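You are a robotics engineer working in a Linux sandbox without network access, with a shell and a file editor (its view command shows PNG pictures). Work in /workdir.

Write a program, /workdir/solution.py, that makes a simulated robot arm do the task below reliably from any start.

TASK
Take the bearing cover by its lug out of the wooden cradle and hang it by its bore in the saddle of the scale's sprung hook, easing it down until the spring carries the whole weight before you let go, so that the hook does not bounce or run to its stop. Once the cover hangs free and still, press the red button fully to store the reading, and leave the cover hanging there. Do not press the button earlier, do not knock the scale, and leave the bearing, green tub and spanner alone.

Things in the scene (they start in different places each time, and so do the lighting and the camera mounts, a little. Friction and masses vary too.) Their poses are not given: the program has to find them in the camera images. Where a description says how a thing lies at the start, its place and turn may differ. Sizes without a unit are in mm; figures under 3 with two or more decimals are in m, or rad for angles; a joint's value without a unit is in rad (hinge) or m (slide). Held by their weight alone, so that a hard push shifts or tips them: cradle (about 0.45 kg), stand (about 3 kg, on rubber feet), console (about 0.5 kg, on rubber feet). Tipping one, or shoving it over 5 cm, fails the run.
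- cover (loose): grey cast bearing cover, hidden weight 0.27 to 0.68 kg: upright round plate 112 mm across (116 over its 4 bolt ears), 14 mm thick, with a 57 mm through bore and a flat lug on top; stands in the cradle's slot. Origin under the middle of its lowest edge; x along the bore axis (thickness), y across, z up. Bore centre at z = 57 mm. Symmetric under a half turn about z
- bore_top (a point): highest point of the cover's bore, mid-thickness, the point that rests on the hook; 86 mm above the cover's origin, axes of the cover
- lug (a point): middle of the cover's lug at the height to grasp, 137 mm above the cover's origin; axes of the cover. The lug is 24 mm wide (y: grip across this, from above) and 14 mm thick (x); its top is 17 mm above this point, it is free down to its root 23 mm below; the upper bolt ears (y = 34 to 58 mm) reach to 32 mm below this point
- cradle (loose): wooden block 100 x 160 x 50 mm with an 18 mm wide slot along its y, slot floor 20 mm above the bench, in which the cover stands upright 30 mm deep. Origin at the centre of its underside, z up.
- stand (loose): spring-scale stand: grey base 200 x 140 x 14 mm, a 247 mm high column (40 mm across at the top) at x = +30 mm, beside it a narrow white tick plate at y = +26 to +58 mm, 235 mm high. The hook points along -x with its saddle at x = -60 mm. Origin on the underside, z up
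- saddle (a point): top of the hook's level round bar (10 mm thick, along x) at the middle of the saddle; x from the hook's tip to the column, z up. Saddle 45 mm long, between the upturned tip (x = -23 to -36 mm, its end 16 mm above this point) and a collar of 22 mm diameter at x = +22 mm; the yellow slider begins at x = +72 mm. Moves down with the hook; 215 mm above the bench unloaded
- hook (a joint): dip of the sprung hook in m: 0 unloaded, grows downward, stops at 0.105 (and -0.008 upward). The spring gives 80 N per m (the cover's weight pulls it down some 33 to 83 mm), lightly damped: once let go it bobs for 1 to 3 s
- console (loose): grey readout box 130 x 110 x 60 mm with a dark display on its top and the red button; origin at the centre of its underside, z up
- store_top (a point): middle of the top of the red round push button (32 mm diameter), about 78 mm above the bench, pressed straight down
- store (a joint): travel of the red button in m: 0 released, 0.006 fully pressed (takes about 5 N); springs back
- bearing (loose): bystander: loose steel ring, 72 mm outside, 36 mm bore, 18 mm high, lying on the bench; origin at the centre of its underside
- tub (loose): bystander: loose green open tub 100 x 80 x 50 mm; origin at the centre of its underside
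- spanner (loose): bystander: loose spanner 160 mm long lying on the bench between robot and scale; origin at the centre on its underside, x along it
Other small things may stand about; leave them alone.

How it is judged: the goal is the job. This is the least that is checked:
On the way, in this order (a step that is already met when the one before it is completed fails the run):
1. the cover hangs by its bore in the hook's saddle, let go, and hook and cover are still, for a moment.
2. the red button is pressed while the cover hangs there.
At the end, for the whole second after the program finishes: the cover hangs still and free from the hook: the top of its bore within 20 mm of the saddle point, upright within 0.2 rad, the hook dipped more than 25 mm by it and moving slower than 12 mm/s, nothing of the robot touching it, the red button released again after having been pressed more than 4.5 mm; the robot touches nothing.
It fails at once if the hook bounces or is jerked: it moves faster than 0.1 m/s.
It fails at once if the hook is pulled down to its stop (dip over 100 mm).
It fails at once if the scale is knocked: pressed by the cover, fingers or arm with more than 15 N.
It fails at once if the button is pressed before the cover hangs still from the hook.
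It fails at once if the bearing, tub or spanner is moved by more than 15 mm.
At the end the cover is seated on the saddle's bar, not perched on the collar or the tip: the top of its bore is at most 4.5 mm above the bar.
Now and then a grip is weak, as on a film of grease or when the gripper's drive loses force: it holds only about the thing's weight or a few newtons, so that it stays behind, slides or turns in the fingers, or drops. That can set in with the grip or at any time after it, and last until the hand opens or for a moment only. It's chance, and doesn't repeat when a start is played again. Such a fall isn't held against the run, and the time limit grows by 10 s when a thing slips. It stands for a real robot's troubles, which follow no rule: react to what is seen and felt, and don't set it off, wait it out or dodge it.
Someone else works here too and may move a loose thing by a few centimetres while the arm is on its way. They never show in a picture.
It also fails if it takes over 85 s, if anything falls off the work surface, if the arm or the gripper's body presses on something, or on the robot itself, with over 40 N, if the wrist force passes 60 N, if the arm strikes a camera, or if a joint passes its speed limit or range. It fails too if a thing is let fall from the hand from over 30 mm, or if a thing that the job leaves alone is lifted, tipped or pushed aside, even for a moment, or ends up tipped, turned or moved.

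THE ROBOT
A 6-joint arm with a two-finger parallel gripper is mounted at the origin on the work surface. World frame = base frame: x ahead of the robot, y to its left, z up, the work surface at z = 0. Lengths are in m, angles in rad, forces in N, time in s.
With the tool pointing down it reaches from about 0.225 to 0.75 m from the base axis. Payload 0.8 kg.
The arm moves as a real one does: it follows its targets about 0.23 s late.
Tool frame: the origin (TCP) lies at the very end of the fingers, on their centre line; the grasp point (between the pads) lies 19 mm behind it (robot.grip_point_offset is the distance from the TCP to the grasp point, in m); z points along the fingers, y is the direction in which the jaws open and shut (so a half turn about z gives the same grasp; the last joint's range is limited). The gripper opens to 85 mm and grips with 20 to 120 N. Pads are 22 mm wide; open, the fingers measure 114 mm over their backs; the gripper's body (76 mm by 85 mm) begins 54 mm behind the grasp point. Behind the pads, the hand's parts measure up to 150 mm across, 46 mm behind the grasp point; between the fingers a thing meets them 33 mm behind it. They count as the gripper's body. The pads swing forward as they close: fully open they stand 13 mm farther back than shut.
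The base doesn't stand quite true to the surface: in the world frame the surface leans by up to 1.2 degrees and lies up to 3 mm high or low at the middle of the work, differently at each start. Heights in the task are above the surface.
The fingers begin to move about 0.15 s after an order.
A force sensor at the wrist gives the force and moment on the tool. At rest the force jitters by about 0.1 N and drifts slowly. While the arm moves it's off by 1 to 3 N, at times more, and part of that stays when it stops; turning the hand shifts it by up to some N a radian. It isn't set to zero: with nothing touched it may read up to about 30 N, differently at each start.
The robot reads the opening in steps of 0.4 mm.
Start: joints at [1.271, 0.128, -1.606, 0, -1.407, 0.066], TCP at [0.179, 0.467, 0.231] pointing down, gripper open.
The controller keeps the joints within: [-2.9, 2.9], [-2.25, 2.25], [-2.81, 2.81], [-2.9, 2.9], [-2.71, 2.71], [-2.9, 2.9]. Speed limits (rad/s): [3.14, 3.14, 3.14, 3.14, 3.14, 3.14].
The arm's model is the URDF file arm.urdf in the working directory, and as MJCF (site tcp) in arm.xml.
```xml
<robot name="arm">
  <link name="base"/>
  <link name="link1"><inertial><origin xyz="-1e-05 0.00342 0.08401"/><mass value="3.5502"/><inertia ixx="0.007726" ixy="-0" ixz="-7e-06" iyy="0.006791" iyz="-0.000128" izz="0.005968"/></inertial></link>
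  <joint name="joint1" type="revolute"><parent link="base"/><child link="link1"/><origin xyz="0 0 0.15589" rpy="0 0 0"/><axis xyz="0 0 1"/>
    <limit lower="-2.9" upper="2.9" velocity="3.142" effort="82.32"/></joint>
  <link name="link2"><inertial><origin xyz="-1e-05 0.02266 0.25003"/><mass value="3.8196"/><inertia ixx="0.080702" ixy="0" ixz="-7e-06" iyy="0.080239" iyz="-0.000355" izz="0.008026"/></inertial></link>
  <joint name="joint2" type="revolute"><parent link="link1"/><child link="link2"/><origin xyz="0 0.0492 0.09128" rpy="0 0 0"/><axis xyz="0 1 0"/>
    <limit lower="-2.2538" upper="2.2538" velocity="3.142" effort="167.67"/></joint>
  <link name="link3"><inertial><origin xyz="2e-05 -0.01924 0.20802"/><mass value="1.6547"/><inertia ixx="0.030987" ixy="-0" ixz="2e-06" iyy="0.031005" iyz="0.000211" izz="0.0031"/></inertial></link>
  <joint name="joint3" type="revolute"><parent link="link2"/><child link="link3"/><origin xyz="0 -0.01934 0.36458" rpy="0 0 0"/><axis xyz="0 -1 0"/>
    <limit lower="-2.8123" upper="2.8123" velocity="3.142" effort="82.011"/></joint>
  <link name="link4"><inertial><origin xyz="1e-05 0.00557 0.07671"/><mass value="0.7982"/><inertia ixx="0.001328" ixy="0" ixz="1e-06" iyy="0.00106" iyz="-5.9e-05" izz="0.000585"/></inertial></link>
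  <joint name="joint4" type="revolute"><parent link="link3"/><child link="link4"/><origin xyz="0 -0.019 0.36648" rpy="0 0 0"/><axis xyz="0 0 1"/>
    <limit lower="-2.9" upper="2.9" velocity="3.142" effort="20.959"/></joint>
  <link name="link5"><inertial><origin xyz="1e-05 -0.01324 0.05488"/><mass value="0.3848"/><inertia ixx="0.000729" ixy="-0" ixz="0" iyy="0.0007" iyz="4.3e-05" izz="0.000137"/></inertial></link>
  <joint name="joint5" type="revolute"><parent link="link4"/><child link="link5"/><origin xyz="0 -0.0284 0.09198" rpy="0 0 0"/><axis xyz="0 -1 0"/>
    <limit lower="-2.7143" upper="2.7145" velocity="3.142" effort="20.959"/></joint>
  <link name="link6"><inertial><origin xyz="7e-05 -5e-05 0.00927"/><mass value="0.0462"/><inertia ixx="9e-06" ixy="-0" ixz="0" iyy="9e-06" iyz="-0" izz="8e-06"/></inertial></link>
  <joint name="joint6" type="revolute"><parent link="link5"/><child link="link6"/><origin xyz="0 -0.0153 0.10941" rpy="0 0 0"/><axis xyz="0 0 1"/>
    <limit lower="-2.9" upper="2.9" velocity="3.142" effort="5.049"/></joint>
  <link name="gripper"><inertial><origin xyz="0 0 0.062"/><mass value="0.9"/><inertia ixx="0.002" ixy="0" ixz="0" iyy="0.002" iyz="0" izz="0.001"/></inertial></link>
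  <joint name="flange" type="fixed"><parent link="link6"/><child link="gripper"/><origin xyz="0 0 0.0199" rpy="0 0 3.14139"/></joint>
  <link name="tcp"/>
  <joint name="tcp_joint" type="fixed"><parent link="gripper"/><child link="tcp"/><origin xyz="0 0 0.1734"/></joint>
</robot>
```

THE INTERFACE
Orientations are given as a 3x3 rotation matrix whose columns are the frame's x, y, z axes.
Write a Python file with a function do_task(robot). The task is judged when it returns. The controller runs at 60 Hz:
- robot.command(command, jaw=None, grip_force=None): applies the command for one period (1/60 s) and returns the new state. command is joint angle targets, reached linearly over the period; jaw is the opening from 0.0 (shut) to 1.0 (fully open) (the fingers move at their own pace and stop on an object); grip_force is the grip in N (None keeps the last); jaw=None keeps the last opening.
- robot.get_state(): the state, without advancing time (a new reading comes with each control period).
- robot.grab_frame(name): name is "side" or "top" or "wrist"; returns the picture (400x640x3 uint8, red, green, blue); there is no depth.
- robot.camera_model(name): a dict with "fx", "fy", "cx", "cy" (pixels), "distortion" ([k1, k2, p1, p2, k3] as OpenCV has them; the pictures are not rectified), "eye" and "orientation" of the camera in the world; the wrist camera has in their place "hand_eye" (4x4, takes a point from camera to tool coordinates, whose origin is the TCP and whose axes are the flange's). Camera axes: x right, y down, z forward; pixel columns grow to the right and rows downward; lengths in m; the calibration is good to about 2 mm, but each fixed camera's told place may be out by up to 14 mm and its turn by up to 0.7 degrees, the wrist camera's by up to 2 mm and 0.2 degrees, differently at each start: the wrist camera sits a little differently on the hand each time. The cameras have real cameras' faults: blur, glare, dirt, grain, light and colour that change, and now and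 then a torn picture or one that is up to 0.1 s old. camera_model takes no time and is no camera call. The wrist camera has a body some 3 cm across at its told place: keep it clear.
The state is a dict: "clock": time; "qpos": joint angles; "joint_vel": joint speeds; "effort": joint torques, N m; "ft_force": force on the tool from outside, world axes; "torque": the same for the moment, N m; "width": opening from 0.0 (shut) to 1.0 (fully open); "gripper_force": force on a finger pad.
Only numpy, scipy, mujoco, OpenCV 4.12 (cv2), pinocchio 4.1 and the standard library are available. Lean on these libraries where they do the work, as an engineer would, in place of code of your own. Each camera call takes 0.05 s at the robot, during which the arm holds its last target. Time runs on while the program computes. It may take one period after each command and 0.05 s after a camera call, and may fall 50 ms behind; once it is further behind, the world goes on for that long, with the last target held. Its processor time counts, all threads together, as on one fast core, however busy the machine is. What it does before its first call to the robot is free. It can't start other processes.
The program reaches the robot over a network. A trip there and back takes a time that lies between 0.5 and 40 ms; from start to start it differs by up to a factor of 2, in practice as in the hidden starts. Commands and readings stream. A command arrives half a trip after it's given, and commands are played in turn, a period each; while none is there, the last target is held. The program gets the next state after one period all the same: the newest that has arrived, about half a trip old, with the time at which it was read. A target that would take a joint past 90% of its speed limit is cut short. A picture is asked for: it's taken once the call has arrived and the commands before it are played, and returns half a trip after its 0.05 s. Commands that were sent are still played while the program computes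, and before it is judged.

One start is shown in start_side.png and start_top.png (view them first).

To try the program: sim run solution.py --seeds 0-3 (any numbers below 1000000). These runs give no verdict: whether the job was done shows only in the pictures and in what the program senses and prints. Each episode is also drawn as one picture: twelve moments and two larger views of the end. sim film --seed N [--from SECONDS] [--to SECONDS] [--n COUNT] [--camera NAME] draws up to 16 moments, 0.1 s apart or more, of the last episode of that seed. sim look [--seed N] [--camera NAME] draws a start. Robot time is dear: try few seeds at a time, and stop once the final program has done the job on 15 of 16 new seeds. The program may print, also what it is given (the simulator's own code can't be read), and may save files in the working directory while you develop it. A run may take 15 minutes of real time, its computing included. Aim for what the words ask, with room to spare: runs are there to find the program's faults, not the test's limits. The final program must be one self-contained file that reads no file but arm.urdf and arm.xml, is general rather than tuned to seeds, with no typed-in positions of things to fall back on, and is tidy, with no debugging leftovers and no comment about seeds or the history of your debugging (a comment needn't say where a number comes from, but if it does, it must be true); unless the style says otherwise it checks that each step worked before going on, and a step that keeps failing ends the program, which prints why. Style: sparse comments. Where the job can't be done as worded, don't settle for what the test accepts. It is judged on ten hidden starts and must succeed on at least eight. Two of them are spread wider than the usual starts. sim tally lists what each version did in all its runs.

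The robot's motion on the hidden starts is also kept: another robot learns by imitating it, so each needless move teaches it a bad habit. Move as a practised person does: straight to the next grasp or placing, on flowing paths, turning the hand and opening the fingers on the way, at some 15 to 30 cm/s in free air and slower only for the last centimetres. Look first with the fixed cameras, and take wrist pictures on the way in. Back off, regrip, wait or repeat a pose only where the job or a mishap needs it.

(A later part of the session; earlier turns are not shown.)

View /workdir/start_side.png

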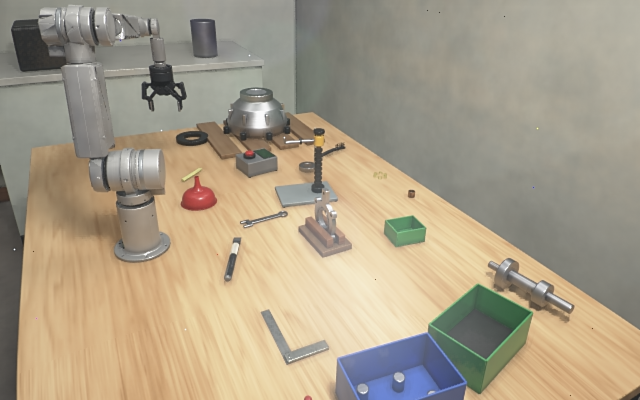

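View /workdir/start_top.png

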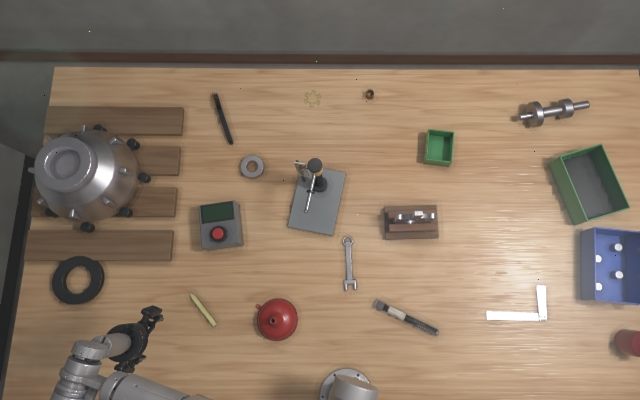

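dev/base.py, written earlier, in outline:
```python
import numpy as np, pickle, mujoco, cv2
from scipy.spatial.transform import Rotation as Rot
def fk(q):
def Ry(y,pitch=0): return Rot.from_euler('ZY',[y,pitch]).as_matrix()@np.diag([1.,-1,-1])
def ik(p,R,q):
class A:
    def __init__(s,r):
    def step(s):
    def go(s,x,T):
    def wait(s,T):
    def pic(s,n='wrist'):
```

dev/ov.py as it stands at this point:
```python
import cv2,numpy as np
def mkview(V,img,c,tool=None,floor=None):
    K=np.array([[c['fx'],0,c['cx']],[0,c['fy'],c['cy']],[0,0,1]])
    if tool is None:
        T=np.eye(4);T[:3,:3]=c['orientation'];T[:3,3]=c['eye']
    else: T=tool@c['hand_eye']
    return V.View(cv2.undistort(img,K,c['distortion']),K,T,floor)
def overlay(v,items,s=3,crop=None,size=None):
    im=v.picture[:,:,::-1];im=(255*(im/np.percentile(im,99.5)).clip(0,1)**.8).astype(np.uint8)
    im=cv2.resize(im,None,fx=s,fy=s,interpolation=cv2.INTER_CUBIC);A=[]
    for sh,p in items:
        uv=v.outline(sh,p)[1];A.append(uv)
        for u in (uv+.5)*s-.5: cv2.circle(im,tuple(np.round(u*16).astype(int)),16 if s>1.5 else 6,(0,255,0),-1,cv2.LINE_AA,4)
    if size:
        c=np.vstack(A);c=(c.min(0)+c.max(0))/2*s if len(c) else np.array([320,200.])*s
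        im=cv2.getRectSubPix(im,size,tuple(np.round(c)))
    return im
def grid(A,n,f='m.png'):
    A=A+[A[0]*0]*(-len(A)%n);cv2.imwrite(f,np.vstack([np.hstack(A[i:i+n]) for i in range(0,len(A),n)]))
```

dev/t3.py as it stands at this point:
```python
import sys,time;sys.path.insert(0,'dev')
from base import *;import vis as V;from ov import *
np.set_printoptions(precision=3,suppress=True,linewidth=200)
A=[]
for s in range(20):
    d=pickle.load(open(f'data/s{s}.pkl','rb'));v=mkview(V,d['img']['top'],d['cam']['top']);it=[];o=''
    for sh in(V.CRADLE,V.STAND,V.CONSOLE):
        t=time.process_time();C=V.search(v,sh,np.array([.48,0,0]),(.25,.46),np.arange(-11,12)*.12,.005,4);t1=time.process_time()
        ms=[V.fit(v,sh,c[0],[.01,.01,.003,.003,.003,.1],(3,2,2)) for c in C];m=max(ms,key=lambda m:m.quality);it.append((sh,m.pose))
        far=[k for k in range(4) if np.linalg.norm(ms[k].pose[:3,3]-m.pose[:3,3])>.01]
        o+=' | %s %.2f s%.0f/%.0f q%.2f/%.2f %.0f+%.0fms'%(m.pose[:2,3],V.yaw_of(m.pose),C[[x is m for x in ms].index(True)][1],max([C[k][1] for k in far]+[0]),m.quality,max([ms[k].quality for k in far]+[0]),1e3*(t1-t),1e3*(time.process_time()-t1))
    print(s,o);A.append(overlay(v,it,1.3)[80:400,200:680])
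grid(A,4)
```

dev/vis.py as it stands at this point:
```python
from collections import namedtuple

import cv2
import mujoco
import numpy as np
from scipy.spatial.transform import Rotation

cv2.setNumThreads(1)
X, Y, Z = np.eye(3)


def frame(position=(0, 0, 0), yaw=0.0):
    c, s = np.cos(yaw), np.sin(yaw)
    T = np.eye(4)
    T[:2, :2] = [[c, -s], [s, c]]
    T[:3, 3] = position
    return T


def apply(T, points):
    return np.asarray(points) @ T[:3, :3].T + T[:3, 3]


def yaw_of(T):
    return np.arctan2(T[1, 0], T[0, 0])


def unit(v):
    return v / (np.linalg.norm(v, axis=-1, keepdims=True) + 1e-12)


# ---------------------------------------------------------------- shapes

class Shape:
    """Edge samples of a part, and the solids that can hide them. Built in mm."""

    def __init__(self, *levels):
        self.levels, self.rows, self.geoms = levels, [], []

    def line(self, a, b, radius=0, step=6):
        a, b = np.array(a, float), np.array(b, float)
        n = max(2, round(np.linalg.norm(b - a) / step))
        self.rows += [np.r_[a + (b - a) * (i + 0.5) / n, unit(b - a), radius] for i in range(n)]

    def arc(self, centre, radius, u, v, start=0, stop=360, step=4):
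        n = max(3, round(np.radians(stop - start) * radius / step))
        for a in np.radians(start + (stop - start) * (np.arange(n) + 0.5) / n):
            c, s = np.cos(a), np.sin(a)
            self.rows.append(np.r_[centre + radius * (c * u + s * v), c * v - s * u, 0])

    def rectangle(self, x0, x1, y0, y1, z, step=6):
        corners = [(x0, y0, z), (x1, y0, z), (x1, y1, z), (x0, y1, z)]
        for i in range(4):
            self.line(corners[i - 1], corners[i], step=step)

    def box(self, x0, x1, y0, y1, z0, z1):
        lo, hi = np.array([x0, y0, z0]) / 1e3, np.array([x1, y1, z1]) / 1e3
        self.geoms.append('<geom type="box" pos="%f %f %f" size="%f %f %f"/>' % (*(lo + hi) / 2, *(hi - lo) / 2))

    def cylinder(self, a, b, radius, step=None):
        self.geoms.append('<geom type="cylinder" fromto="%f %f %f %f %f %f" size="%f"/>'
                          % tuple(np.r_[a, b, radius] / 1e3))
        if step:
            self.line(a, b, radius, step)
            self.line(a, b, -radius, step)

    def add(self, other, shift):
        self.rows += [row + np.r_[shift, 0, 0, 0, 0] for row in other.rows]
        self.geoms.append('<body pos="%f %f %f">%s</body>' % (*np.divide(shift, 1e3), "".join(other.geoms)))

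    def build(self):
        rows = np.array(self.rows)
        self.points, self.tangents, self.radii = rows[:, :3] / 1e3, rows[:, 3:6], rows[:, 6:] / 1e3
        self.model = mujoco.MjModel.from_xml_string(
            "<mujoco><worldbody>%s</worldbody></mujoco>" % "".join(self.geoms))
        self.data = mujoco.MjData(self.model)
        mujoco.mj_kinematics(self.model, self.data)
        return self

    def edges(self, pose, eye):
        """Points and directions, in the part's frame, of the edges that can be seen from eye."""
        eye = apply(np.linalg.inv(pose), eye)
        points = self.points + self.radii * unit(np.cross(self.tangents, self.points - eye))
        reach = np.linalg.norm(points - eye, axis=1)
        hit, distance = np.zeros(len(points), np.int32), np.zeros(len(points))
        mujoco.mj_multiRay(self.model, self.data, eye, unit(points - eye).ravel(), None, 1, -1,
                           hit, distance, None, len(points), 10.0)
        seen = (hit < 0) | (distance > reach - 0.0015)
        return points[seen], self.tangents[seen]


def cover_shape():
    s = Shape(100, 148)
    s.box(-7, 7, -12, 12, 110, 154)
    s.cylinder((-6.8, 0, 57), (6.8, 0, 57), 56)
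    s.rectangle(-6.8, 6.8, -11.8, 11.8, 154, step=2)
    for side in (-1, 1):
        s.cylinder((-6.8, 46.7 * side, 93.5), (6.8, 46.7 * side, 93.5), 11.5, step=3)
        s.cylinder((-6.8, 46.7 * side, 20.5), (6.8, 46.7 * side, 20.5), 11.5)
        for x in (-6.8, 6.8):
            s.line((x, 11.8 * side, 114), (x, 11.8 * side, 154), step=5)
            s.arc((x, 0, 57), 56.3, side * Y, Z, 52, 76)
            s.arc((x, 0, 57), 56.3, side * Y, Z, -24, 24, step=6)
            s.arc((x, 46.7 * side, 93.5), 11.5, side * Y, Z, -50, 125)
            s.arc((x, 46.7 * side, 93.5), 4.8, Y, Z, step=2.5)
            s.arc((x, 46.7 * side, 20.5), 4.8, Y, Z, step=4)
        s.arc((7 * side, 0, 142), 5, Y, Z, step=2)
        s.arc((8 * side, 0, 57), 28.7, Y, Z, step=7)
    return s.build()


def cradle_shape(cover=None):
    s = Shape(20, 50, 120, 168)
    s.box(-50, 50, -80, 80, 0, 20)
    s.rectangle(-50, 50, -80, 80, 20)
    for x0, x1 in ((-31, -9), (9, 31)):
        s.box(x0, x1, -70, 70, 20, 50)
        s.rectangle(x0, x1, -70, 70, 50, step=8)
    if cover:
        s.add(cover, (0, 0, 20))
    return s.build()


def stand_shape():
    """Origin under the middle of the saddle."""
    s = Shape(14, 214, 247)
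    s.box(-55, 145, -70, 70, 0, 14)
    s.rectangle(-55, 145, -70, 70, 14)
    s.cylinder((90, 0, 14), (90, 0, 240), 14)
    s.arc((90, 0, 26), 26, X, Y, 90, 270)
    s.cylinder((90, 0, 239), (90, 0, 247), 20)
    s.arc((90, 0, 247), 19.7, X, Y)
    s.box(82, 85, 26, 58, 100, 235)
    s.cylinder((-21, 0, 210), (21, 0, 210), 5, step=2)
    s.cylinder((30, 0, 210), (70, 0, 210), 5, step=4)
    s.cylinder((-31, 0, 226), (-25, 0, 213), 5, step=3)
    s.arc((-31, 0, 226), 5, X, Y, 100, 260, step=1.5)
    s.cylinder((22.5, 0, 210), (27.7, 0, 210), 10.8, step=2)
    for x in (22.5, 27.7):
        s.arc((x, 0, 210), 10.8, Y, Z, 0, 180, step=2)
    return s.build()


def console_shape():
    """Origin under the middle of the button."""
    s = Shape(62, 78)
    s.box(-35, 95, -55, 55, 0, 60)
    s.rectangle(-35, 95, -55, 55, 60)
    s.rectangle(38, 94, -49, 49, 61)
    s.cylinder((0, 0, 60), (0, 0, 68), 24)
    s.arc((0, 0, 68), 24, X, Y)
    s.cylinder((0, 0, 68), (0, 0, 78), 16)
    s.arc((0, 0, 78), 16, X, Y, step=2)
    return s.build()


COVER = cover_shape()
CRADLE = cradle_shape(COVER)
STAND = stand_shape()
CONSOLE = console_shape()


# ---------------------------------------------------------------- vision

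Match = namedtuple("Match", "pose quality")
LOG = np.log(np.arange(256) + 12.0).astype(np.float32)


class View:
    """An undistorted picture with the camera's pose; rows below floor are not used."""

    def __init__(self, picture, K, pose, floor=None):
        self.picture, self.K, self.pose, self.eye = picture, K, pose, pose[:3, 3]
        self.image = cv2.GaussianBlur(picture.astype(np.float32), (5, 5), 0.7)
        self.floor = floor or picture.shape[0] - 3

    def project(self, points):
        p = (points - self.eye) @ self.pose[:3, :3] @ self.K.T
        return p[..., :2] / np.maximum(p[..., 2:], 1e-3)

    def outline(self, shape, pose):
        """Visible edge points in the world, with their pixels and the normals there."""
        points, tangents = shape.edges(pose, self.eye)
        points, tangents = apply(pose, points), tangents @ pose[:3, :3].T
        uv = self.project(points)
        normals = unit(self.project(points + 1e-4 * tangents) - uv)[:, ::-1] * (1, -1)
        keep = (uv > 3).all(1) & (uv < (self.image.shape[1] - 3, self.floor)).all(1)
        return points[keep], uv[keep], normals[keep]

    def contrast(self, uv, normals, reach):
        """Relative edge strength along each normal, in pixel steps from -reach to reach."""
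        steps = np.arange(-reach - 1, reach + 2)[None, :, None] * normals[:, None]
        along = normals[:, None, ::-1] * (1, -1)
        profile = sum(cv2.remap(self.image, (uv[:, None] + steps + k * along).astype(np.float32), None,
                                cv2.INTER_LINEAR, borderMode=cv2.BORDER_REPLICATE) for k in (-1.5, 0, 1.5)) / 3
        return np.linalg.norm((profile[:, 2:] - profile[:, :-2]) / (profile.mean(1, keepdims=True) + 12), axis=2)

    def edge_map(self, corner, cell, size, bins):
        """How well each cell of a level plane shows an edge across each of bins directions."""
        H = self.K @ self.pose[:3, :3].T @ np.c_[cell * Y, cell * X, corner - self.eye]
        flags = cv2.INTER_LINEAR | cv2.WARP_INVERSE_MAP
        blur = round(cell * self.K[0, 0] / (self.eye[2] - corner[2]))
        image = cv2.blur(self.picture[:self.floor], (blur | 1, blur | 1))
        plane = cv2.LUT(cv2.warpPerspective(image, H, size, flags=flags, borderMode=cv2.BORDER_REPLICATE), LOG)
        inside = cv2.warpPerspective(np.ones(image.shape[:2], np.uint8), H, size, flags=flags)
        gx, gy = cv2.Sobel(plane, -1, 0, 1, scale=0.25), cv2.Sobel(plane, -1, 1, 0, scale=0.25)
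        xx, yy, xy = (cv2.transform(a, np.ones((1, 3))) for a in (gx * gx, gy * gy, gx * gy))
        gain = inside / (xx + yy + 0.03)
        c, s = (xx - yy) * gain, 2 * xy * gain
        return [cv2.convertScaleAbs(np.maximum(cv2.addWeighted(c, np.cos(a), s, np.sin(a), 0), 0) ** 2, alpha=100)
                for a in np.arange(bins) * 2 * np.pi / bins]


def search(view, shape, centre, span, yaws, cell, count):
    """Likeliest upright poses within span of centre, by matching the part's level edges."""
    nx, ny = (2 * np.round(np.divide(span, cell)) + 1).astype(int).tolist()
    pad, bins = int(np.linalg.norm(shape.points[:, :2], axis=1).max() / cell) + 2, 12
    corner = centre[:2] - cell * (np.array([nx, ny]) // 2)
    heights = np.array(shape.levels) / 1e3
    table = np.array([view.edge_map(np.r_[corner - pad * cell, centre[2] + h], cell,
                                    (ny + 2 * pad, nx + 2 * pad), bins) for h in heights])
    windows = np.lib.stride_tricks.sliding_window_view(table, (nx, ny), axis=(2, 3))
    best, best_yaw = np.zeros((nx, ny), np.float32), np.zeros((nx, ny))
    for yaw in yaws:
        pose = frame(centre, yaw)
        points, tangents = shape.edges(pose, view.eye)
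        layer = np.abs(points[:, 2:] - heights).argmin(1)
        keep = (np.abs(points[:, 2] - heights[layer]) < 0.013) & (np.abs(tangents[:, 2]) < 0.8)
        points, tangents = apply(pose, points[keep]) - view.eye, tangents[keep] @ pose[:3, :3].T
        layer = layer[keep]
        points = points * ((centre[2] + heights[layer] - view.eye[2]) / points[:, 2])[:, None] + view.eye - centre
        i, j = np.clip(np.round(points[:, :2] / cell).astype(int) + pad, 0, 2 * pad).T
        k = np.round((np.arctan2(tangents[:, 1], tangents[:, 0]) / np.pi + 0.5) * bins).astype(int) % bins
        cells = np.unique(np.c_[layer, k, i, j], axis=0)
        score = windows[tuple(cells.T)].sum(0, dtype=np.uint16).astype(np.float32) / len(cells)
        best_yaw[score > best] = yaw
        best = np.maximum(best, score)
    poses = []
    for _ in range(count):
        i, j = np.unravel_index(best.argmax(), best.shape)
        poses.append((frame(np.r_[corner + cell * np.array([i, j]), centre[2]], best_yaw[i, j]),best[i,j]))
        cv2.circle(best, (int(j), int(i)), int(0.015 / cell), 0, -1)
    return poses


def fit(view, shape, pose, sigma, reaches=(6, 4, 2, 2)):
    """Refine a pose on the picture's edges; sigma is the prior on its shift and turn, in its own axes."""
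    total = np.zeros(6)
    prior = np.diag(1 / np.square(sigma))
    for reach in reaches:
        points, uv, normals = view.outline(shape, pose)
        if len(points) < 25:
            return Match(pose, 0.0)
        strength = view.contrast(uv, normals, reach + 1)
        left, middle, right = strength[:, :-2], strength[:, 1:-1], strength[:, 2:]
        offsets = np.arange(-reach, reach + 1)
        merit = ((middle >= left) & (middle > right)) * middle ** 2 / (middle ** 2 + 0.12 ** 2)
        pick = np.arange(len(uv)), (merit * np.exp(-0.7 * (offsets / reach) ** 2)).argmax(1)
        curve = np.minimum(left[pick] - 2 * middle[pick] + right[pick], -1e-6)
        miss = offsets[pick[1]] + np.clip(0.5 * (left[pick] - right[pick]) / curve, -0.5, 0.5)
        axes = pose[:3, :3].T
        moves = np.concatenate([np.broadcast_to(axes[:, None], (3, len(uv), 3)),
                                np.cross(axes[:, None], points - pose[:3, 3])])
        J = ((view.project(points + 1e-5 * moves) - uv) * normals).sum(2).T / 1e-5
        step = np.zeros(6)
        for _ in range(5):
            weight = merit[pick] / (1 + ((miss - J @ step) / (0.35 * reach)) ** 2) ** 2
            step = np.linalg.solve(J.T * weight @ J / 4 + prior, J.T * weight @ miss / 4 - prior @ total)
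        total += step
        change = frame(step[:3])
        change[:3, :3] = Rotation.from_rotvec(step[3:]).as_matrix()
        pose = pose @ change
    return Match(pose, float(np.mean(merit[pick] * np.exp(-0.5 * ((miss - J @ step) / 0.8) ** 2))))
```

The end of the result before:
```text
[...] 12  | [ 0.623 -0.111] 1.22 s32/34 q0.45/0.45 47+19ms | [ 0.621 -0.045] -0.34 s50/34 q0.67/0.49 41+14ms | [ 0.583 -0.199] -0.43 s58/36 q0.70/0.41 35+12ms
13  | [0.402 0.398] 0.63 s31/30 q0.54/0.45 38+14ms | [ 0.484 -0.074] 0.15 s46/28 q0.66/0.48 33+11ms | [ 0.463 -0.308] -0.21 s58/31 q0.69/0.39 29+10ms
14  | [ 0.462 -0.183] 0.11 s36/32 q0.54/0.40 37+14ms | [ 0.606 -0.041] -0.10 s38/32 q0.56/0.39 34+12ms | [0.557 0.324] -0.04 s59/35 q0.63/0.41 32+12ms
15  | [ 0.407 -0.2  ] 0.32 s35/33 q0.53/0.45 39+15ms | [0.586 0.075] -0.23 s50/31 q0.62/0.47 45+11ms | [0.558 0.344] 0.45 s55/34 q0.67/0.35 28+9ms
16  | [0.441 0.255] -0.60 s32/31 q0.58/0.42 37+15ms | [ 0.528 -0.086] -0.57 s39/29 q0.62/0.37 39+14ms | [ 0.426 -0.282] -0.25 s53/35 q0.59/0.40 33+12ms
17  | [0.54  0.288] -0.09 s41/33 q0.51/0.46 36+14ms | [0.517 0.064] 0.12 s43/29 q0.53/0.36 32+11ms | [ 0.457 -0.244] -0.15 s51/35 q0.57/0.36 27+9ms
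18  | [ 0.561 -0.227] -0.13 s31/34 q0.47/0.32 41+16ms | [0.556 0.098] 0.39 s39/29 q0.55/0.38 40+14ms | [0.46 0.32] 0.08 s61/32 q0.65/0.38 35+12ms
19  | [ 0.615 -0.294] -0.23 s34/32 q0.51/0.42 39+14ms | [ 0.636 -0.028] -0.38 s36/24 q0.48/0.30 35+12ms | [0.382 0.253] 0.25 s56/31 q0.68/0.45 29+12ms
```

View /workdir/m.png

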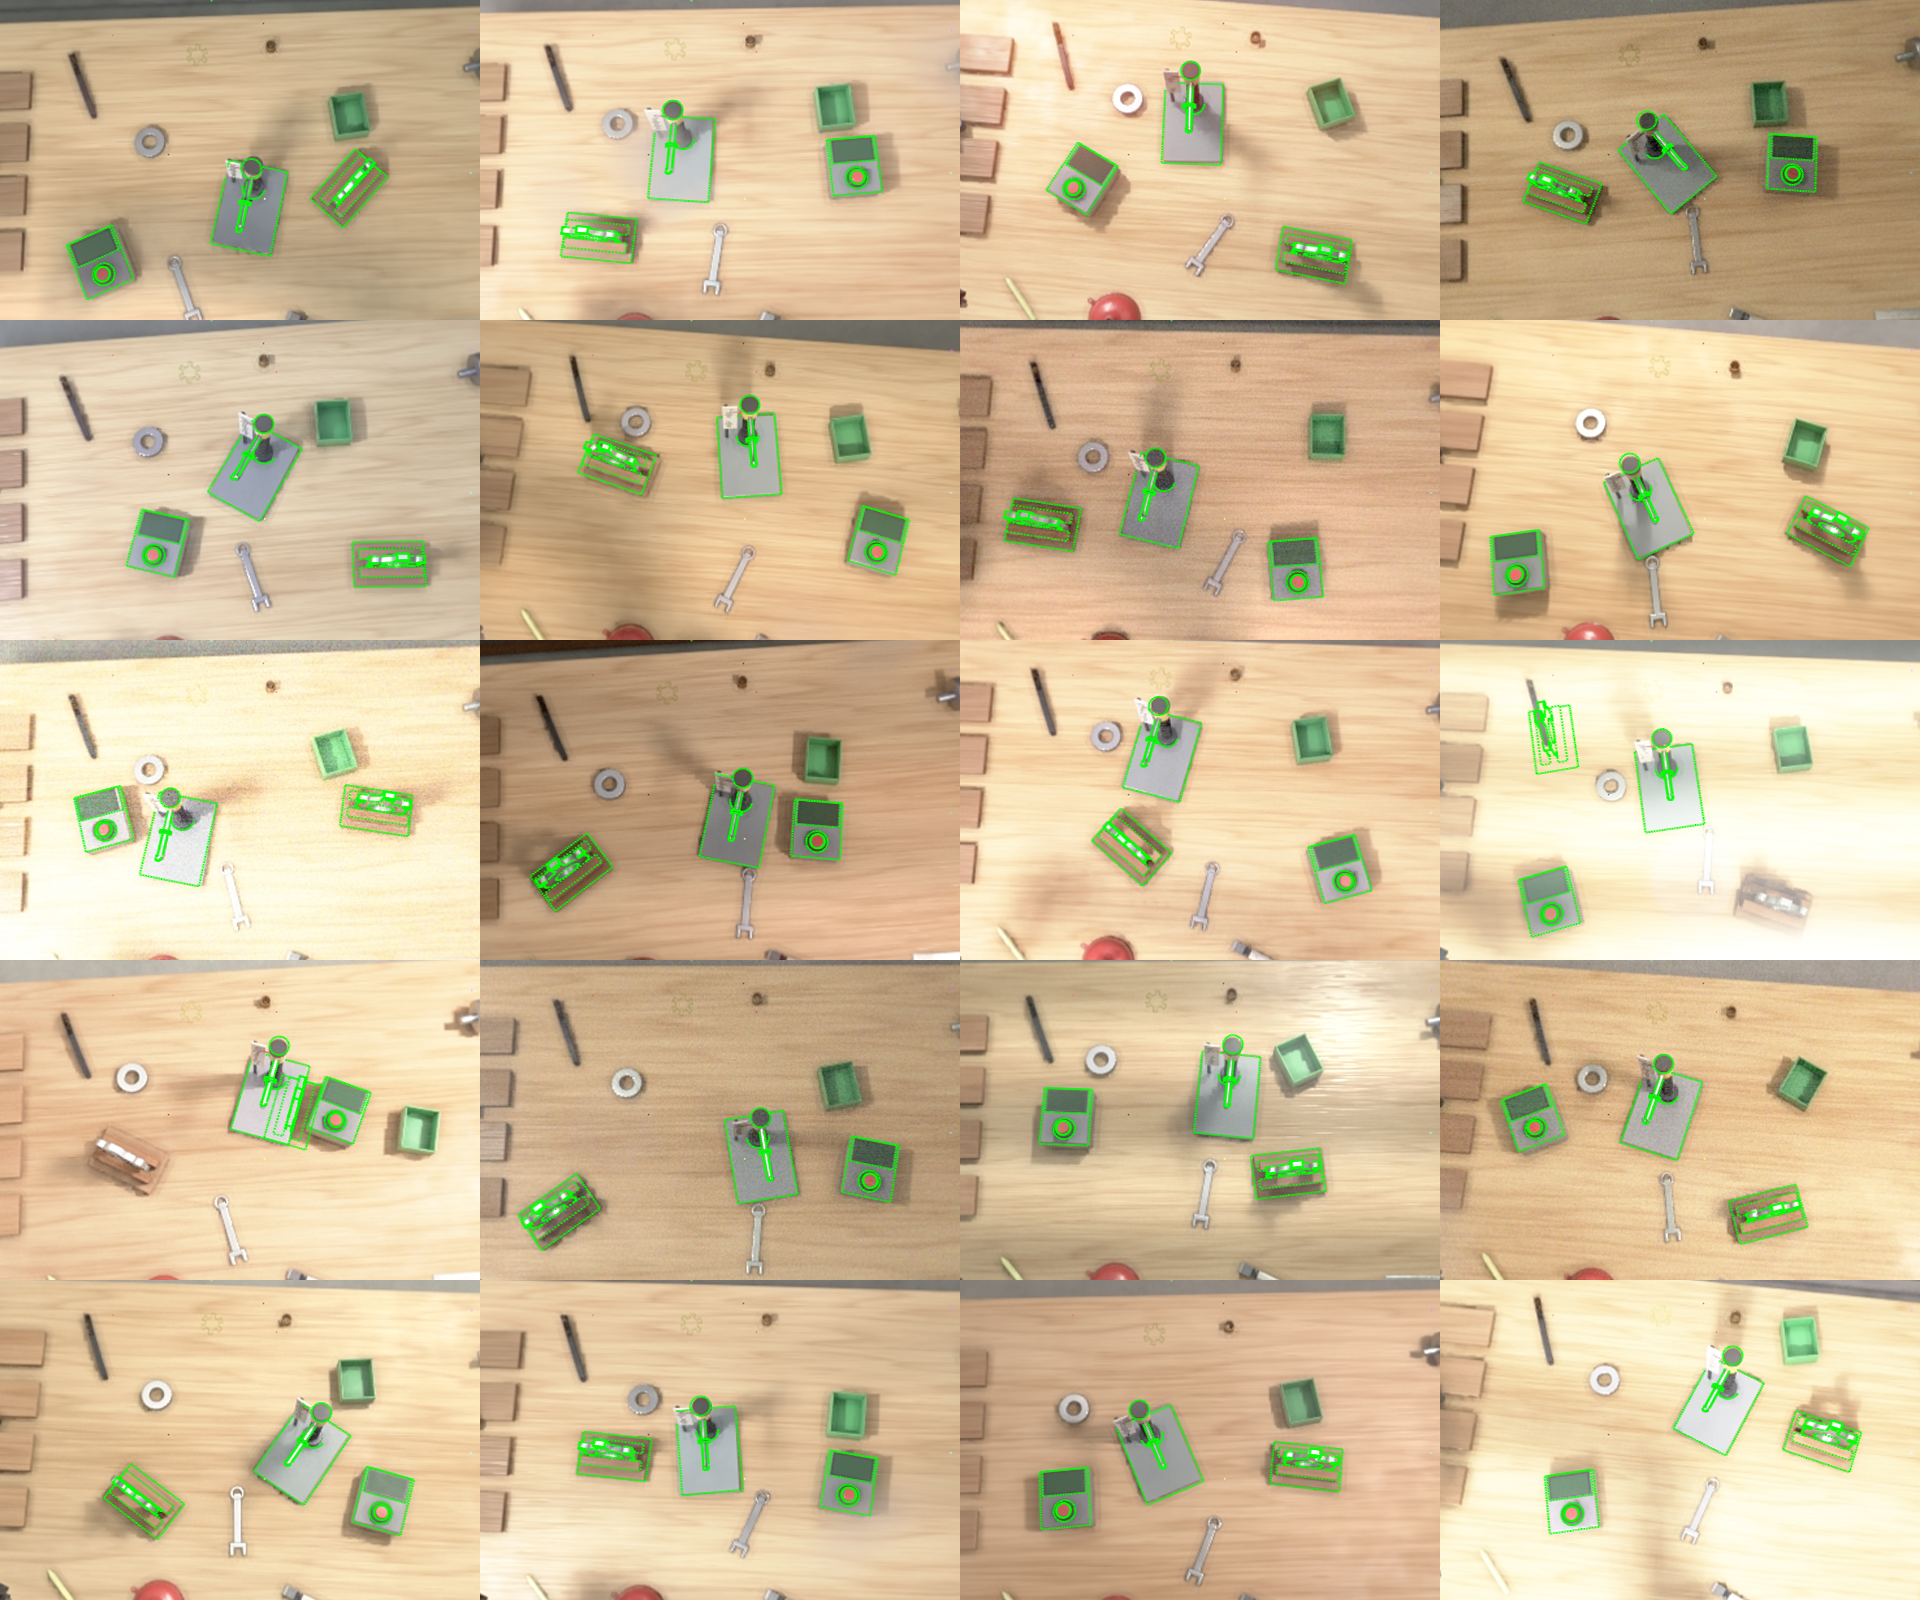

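```bash
cd /workdir; sed -i 's/(xx + yy + 0.03)/(xx + yy + EPS)/; s/^LOG = /EPS=.03\nLOG = /; s/int(0.015 \/ cell), 0, -1/int(NMS \/ cell), 0, -1/; s/^EPS=.03/EPS=.03;NMS=.04/' dev/vis.py
cat > dev/t4.py <<'E'
import sys,time;sys.path.insert(0,'dev')
from base import *;import vis as V;from ov import *
np.set_printoptions(precision=2,suppress=True,linewidth=200)
CR=V.cradle_shape(V.COVER)
def col(v,pose,pts):
    uv=v.project(V.apply(pose,np.array(pts)/1e3)).astype(np.float32)
    return np.log(cv2.remap(v.image,uv[None],None,cv2.INTER_LINEAR,borderMode=cv2.BORDER_REPLICATE)[0]+12)
ys=np.linspace(-60,60,7)
WOOD=[(x,y,z) for x,z in((-41,20),(-20,50),(20,50),(41,20)) for y in ys]
BENCH=[(x,y*1.3,0) for x in(-75,75) for y in ys]+[(x*.8,y,0) for x in ys for y in(-105,105)]
TOP=[(0,y,z) for y,z in((-47,125),(-30,124),(-22,128),(-6,174),(0,174),(6,174),(22,128),(30,124),(47,125))]
for eps in(.03,.008):
  V.EPS=eps;print(eps)
  for s in range(20):
    d=pickle.load(open(f'data/s{s}.pkl','rb'));v=mkview(V,d['img']['top'],d['cam']['top']);it=[];o='';ps=[]
    for sh in(V.CONSOLE,V.STAND,CR):
        C=V.search(v,sh,np.array([.48,0,0]),(.25,.46),np.arange(-11,12)*.12,.005,10)
        C=[c for c in C if all(np.linalg.norm(c[0][:3,3]-p)>.12 for p in ps)][:4]
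        ms=[V.fit(v,sh,c[0],[.01,.01,.003,.003,.003,.1],(3,2,2)) for c in C]
        k=np.argsort([-m.quality for m in ms]);ps.append(V.apply(ms[k[0]].pose,[.04,0,0]))
        o+=' | '+' '.join('%.0f,%.2f'%(C[i][1],ms[i].quality) for i in k[:2])
    for i in k[:2]:
        w,b,t=[np.median(col(v,ms[i].pose,p),0) for p in(WOOD,BENCH,TOP)];o+=' %s %s %s;'%(ms[i].pose[:2,3],w-b,t-w)
    print(s,o)
E
python dev/t4.py
```

```text
0.03
0  | 59,0.65 33,0.38 | 37,0.51 25,0.33 | 40,0.72 27,0.51 [ 0.53 -0.22] [-0.3  -0.39 -0.35] [0.44 0.72 0.92]; [ 0.5  -0.19] [-0.25 -0.35 -0.31] [0.36 0.66 0.87];
1  | 60,0.67 35,0.39 | 30,0.42 26,0.35 | 27,0.48 24,0.41 [0.44 0.28] [-0.2  -0.27 -0.25] [0.25 0.43 0.6 ]; [ 0.23 -0.2 ] [ 0.03  0.02 -0.01] [-0.07 -0.04 -0.02];
2  | 57,0.65 33,0.40 | 39,0.57 25,0.36 | 39,0.57 31,0.39 [ 0.39 -0.25] [-0.4  -0.41 -0.37] [0.31 0.52 0.74]; [ 0.33 -0.25] [-0.24 -0.3  -0.3 ] [-0.47 -0.48 -0.49];
3  | 61,0.71 31,0.30 | 48,0.63 29,0.26 | 33,0.58 25,0.48 [0.57 0.29] [-0.33 -0.35 -0.3 ] [0.52 0.74 0.99]; [0.55 0.25] [-0.37 -0.38 -0.33] [-0.18 -0.09  0.07];
4  | 60,0.69 28,0.34 | 40,0.52 25,0.34 | 35,0.56 24,0.31 [ 0.38 -0.31] [-0.33 -0.39 -0.33] [0.36 0.59 0.77]; [ 0.37 -0.35] [-0.3  -0.35 -0.29] [0.14 0.23 0.37];
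5  | 59,0.67 30,0.34 | 41,0.57 23,0.31 | 33,0.40 25,0.27 [0.62 0.26] [-0.15 -0.22 -0.21] [0.03 0.18 0.38]; [0.66 0.25] [-0.06 -0.12 -0.11] [-0.06 -0.07 -0.09];
6  | 62,0.68 28,0.34 | 43,0.63 26,0.31 | 47,0.56 30,0.39 [0.5  0.36] [-0.38 -0.48 -0.52] [0.19 0.46 0.72]; [0.49 0.32] [-0.4  -0.47 -0.54] [0.26 0.47 0.74];
7  | 66,0.72 33,0.38 | 40,0.58 26,0.34 | 34,0.49 24,0.41 [ 0.52 -0.32] [-0.48 -0.43 -0.36] [0.43 0.56 0.72]; [ 0.22 -0.19] [-0.04 -0.02 -0.03] [-0.08 -0.1  -0.1 ];
8  | 55,0.58 29,0.31 | 33,0.52 24,0.28 | 27,0.48 22,0.38 [ 0.59 -0.3 ] [-0.14 -0.3  -0.32] [0.13 0.36 0.6 ]; [ 0.23 -0.16] [-0.   -0.02 -0.04] [-0.72 -0.7  -0.49];
9  | 60,0.69 35,0.37 | 46,0.64 24,0.33 | 46,0.50 27,0.27 [0.47 0.34] [-0.44 -0.52 -0.53] [0.33 0.61 0.83]; [ 0.71 -0.22] [-0.65 -0.27 -0.44] [ 0.19 -0.09 -0.01];
10  | 59,0.61 29,0.36 | 42,0.56 25,0.33 | 47,0.71 30,0.51 [0.47 0.16] [-0.34 -0.48 -0.45] [0.27 0.52 0.75]; [0.44 0.13] [-0.28 -0.37 -0.34] [0.07 0.31 0.53];
11  | 49,0.63 22,0.32 | 25,0.44 21,0.27 | 17,0.24 21,0.23 [ 0.36 -0.19] [-0.14 -0.24 -0.23] [-0.06  0.04  0.1 ]; [0.73 0.35] [-0.   -0.02 -0.03] [-0.57 -0.5  -0.31];
12  | 58,0.70 30,0.32 | 50,0.67 28,0.43 | 31,0.45 34,0.24 [0.53 0.28] [-0.15 -0.22 -0.21] [0.24 0.54 0.8 ]; [ 0.53 -0.38] [-0.55 -0.52 -0.59] [-0.54 -0.09 -0.14];
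13  | 58,0.69 31,0.37 | 46,0.66 27,0.34 | 31,0.54 24,0.32 [0.4 0.4] [-0.38 -0.37 -0.29] [0.58 0.72 0.86]; [0.4  0.36] [-0.62 -0.56 -0.41] [-0.02 -0.09 -0.08];
14  | 59,0.63 31,0.32 | 38,0.56 22,0.30 | 36,0.54 28,0.28 [ 0.46 -0.18] [-0.29 -0.36 -0.31] [0.27 0.48 0.65]; [ 0.42 -0.19] [-0.37 -0.39 -0.3 ] [-0.33 -0.35 -0.36];
15  | 55,0.67 34,0.35 | 50,0.62 22,0.39 | 35,0.53 27,0.39 [ 0.41 -0.2 ] [-0.32 -0.42 -0.39] [0.35 0.59 0.81]; [ 0.39 -0.16] [-0.32 -0.41 -0.38] [-0.17  0.01  0.25];
16  | 53,0.59 30,0.32 | 39,0.62 20,0.35 | 32,0.58 27,0.34 [0.44 0.26] [-0.17 -0.25 -0.26] [0.05 0.28 0.53]; [0.41 0.28] [-0.34 -0.32 -0.29] [-0.28 -0.37 -0.44];
17  | 51,0.57 35,0.35 | 43,0.53 28,0.36 | 41,0.51 26,0.27 [0.54 0.29] [-0.34 -0.4  -0.37] [0.34 0.56 0.76]; [ 0.63 -0.27] [-0.5  -0.2  -0.26] [-0.09  0.03 -0.11];
18  | 61,0.65 31,0.38 | 39,0.55 22,0.31 | 31,0.47 34,0.32 [ 0.56 -0.23] [-0.24 -0.3  -0.25] [0.29 0.53 0.69]; [ 0.26 -0.45] [-0.   -0.01  0.  ] [-0.02 -0.02  0.  ];
19  | 56,0.68 21,0.32 | 36,0.48 23,0.28 | 34,0.51 19,0.29 [ 0.62 -0.29] [-0.07 -0.2  -0.2 ] [0.08 0.26 0.49]; [ 0.23 -0.18] [-0.    0.    0.02] [-0.05 -0.09 -0.16];
0.008
0  | 74,0.65 41,0.38 | 52,0.55 28,0.30 | 53,0.72 35,0.51 [ 0.53 -0.22] [-0.3  -0.39 -0.35] [0.44 0.72 0.92]; [ 0.5  -0.19] [-0.25 -0.35 -0.31] [0.36 0.66 0.87];
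1  | 74,0.67 42,0.39 | 42,0.42 30,0.35 | 37,0.48 33,0.41 [0.44 0.28] [-0.2  -0.27 -0.25] [0.25 0.43 0.6 ]; [ 0.23 -0.2 ] [ 0.03  0.02 -0.01] [-0.07 -0.04 -0.02];
2  | 68,0.66 42,0.40 | 54,0.57 31,0.38 | 49,0.57 43,0.39 [ 0.39 -0.25] [-0.4  -0.41 -0.37] [0.31 0.52 0.74]; [ 0.33 -0.25] [-0.24 -0.3  -0.3 ] [-0.47 -0.48 -0.49];
3  | 71,0.71 40,0.37 | 59,0.63 31,0.27 | 43,0.55 35,0.39 [0.57 0.29] [-0.34 -0.37 -0.32] [0.51 0.74 0.98]; [0.53 0.28] [-0.28 -0.32 -0.28] [0.1  0.07 0.04];
4  | 74,0.69 36,0.34 | 56,0.52 30,0.29 | 49,0.56 37,0.32 [ 0.38 -0.31] [-0.33 -0.39 -0.33] [0.36 0.59 0.77]; [ 0.42 -0.31] [-0.09 -0.1  -0.09] [-0.01  0.    0.01];
5  | 73,0.67 40,0.34 | 56,0.57 29,0.28 | 44,0.40 34,0.27 [0.62 0.26] [-0.15 -0.22 -0.21] [0.03 0.18 0.38]; [0.66 0.25] [-0.06 -0.12 -0.11] [-0.06 -0.07 -0.09];
6  | 75,0.68 35,0.35 | 58,0.63 32,0.31 | 57,0.56 37,0.39 [0.5  0.36] [-0.38 -0.48 -0.52] [0.19 0.46 0.72]; [0.49 0.32] [-0.4  -0.47 -0.54] [0.26 0.47 0.74];
7  | 77,0.72 44,0.38 | 54,0.58 31,0.34 | 44,0.49 35,0.41 [ 0.52 -0.32] [-0.48 -0.43 -0.36] [0.43 0.56 0.72]; [ 0.22 -0.19] [-0.04 -0.02 -0.03] [-0.08 -0.1  -0.1 ];
8  | 67,0.57 35,0.35 | 43,0.57 31,0.26 | 38,0.49 33,0.32 [ 0.59 -0.3 ] [-0.15 -0.3  -0.33] [0.12 0.34 0.57]; [ 0.61 -0.27] [-0.1  -0.18 -0.15] [0.03 0.05 0.02];
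9  | 72,0.69 43,0.37 | 60,0.64 34,0.33 | 54,0.50 43,0.26 [0.47 0.34] [-0.44 -0.52 -0.53] [0.33 0.61 0.83]; [0.44 0.33] [-0.36 -0.42 -0.39] [-0.09 -0.15 -0.19];
10  | 73,0.61 38,0.36 | 57,0.56 31,0.33 | 58,0.71 37,0.51 [0.47 0.16] [-0.34 -0.48 -0.45] [0.27 0.52 0.75]; [0.44 0.13] [-0.28 -0.37 -0.34] [0.07 0.31 0.53];
11  | 66,0.63 32,0.30 | 37,0.44 23,0.29 | 31,0.26 30,0.23 [ 0.36 -0.19] [-0.12 -0.19 -0.22] [-0.05  0.04  0.15]; [ 0.73 -0.19] [-0.47 -0.08 -0.19] [ 0.3  -0.02  0.06];
12  | 70,0.71 37,0.30 | 59,0.67 32,0.43 | 40,0.45 35,0.25 [0.53 0.28] [-0.15 -0.22 -0.21] [0.24 0.54 0.8 ]; [ 0.24 -0.46] [-0.01 -0.03 -0.06] [-0.01 -0.03 -0.04];
13  | 72,0.69 41,0.37 | 59,0.66 31,0.34 | 40,0.54 32,0.32 [0.4 0.4] [-0.38 -0.37 -0.29] [0.58 0.72 0.86]; [0.4  0.36] [-0.62 -0.56 -0.41] [-0.02 -0.09 -0.08];
14  | 71,0.63 38,0.32 | 52,0.56 29,0.30 | 47,0.54 39,0.32 [ 0.46 -0.18] [-0.29 -0.36 -0.31] [0.27 0.48 0.65]; [ 0.4  -0.19] [-0.22 -0.24 -0.22] [-0.25 -0.25 -0.21];
15  | 69,0.67 41,0.35 | 64,0.62 28,0.28 | 47,0.53 34,0.40 [ 0.41 -0.2 ] [-0.32 -0.42 -0.39] [0.35 0.59 0.81]; [ 0.36 -0.21] [-0.06 -0.07 -0.08] [-0.24 -0.33 -0.29];
16  | 66,0.59 36,0.30 | 53,0.54 29,0.44 | 42,0.42 35,0.35 [0.43 0.26] [-0.47 -0.48 -0.44] [-0.   -0.1  -0.12]; [0.44 0.23] [-0.17 -0.21 -0.17] [-0.02 -0.05 -0.05];
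17  | 66,0.57 43,0.35 | 58,0.53 33,0.34 | 53,0.51 37,0.27 [0.54 0.29] [-0.34 -0.4  -0.37] [0.34 0.56 0.76]; [0.56 0.22] [-0.19 -0.3  -0.33] [-0.34 -0.34 -0.32];
18  | 73,0.65 38,0.38 | 52,0.55 33,0.27 | 43,0.46 35,0.43 [ 0.56 -0.23] [-0.25 -0.28 -0.25] [0.12 0.23 0.34]; [ 0.23 -0.18] [-0.04 -0.06 -0.05] [-0.09 -0.07 -0.07];
19  | 70,0.68 33,0.31 | 49,0.48 31,0.28 | 47,0.51 32,0.25 [ 0.62 -0.29] [-0.07 -0.2  -0.2 ] [0.08 0.26 0.49]; [ 0.64 -0.25] [-0.14 -0.3  -0.32] [-0.14 -0.11 -0.14];
```

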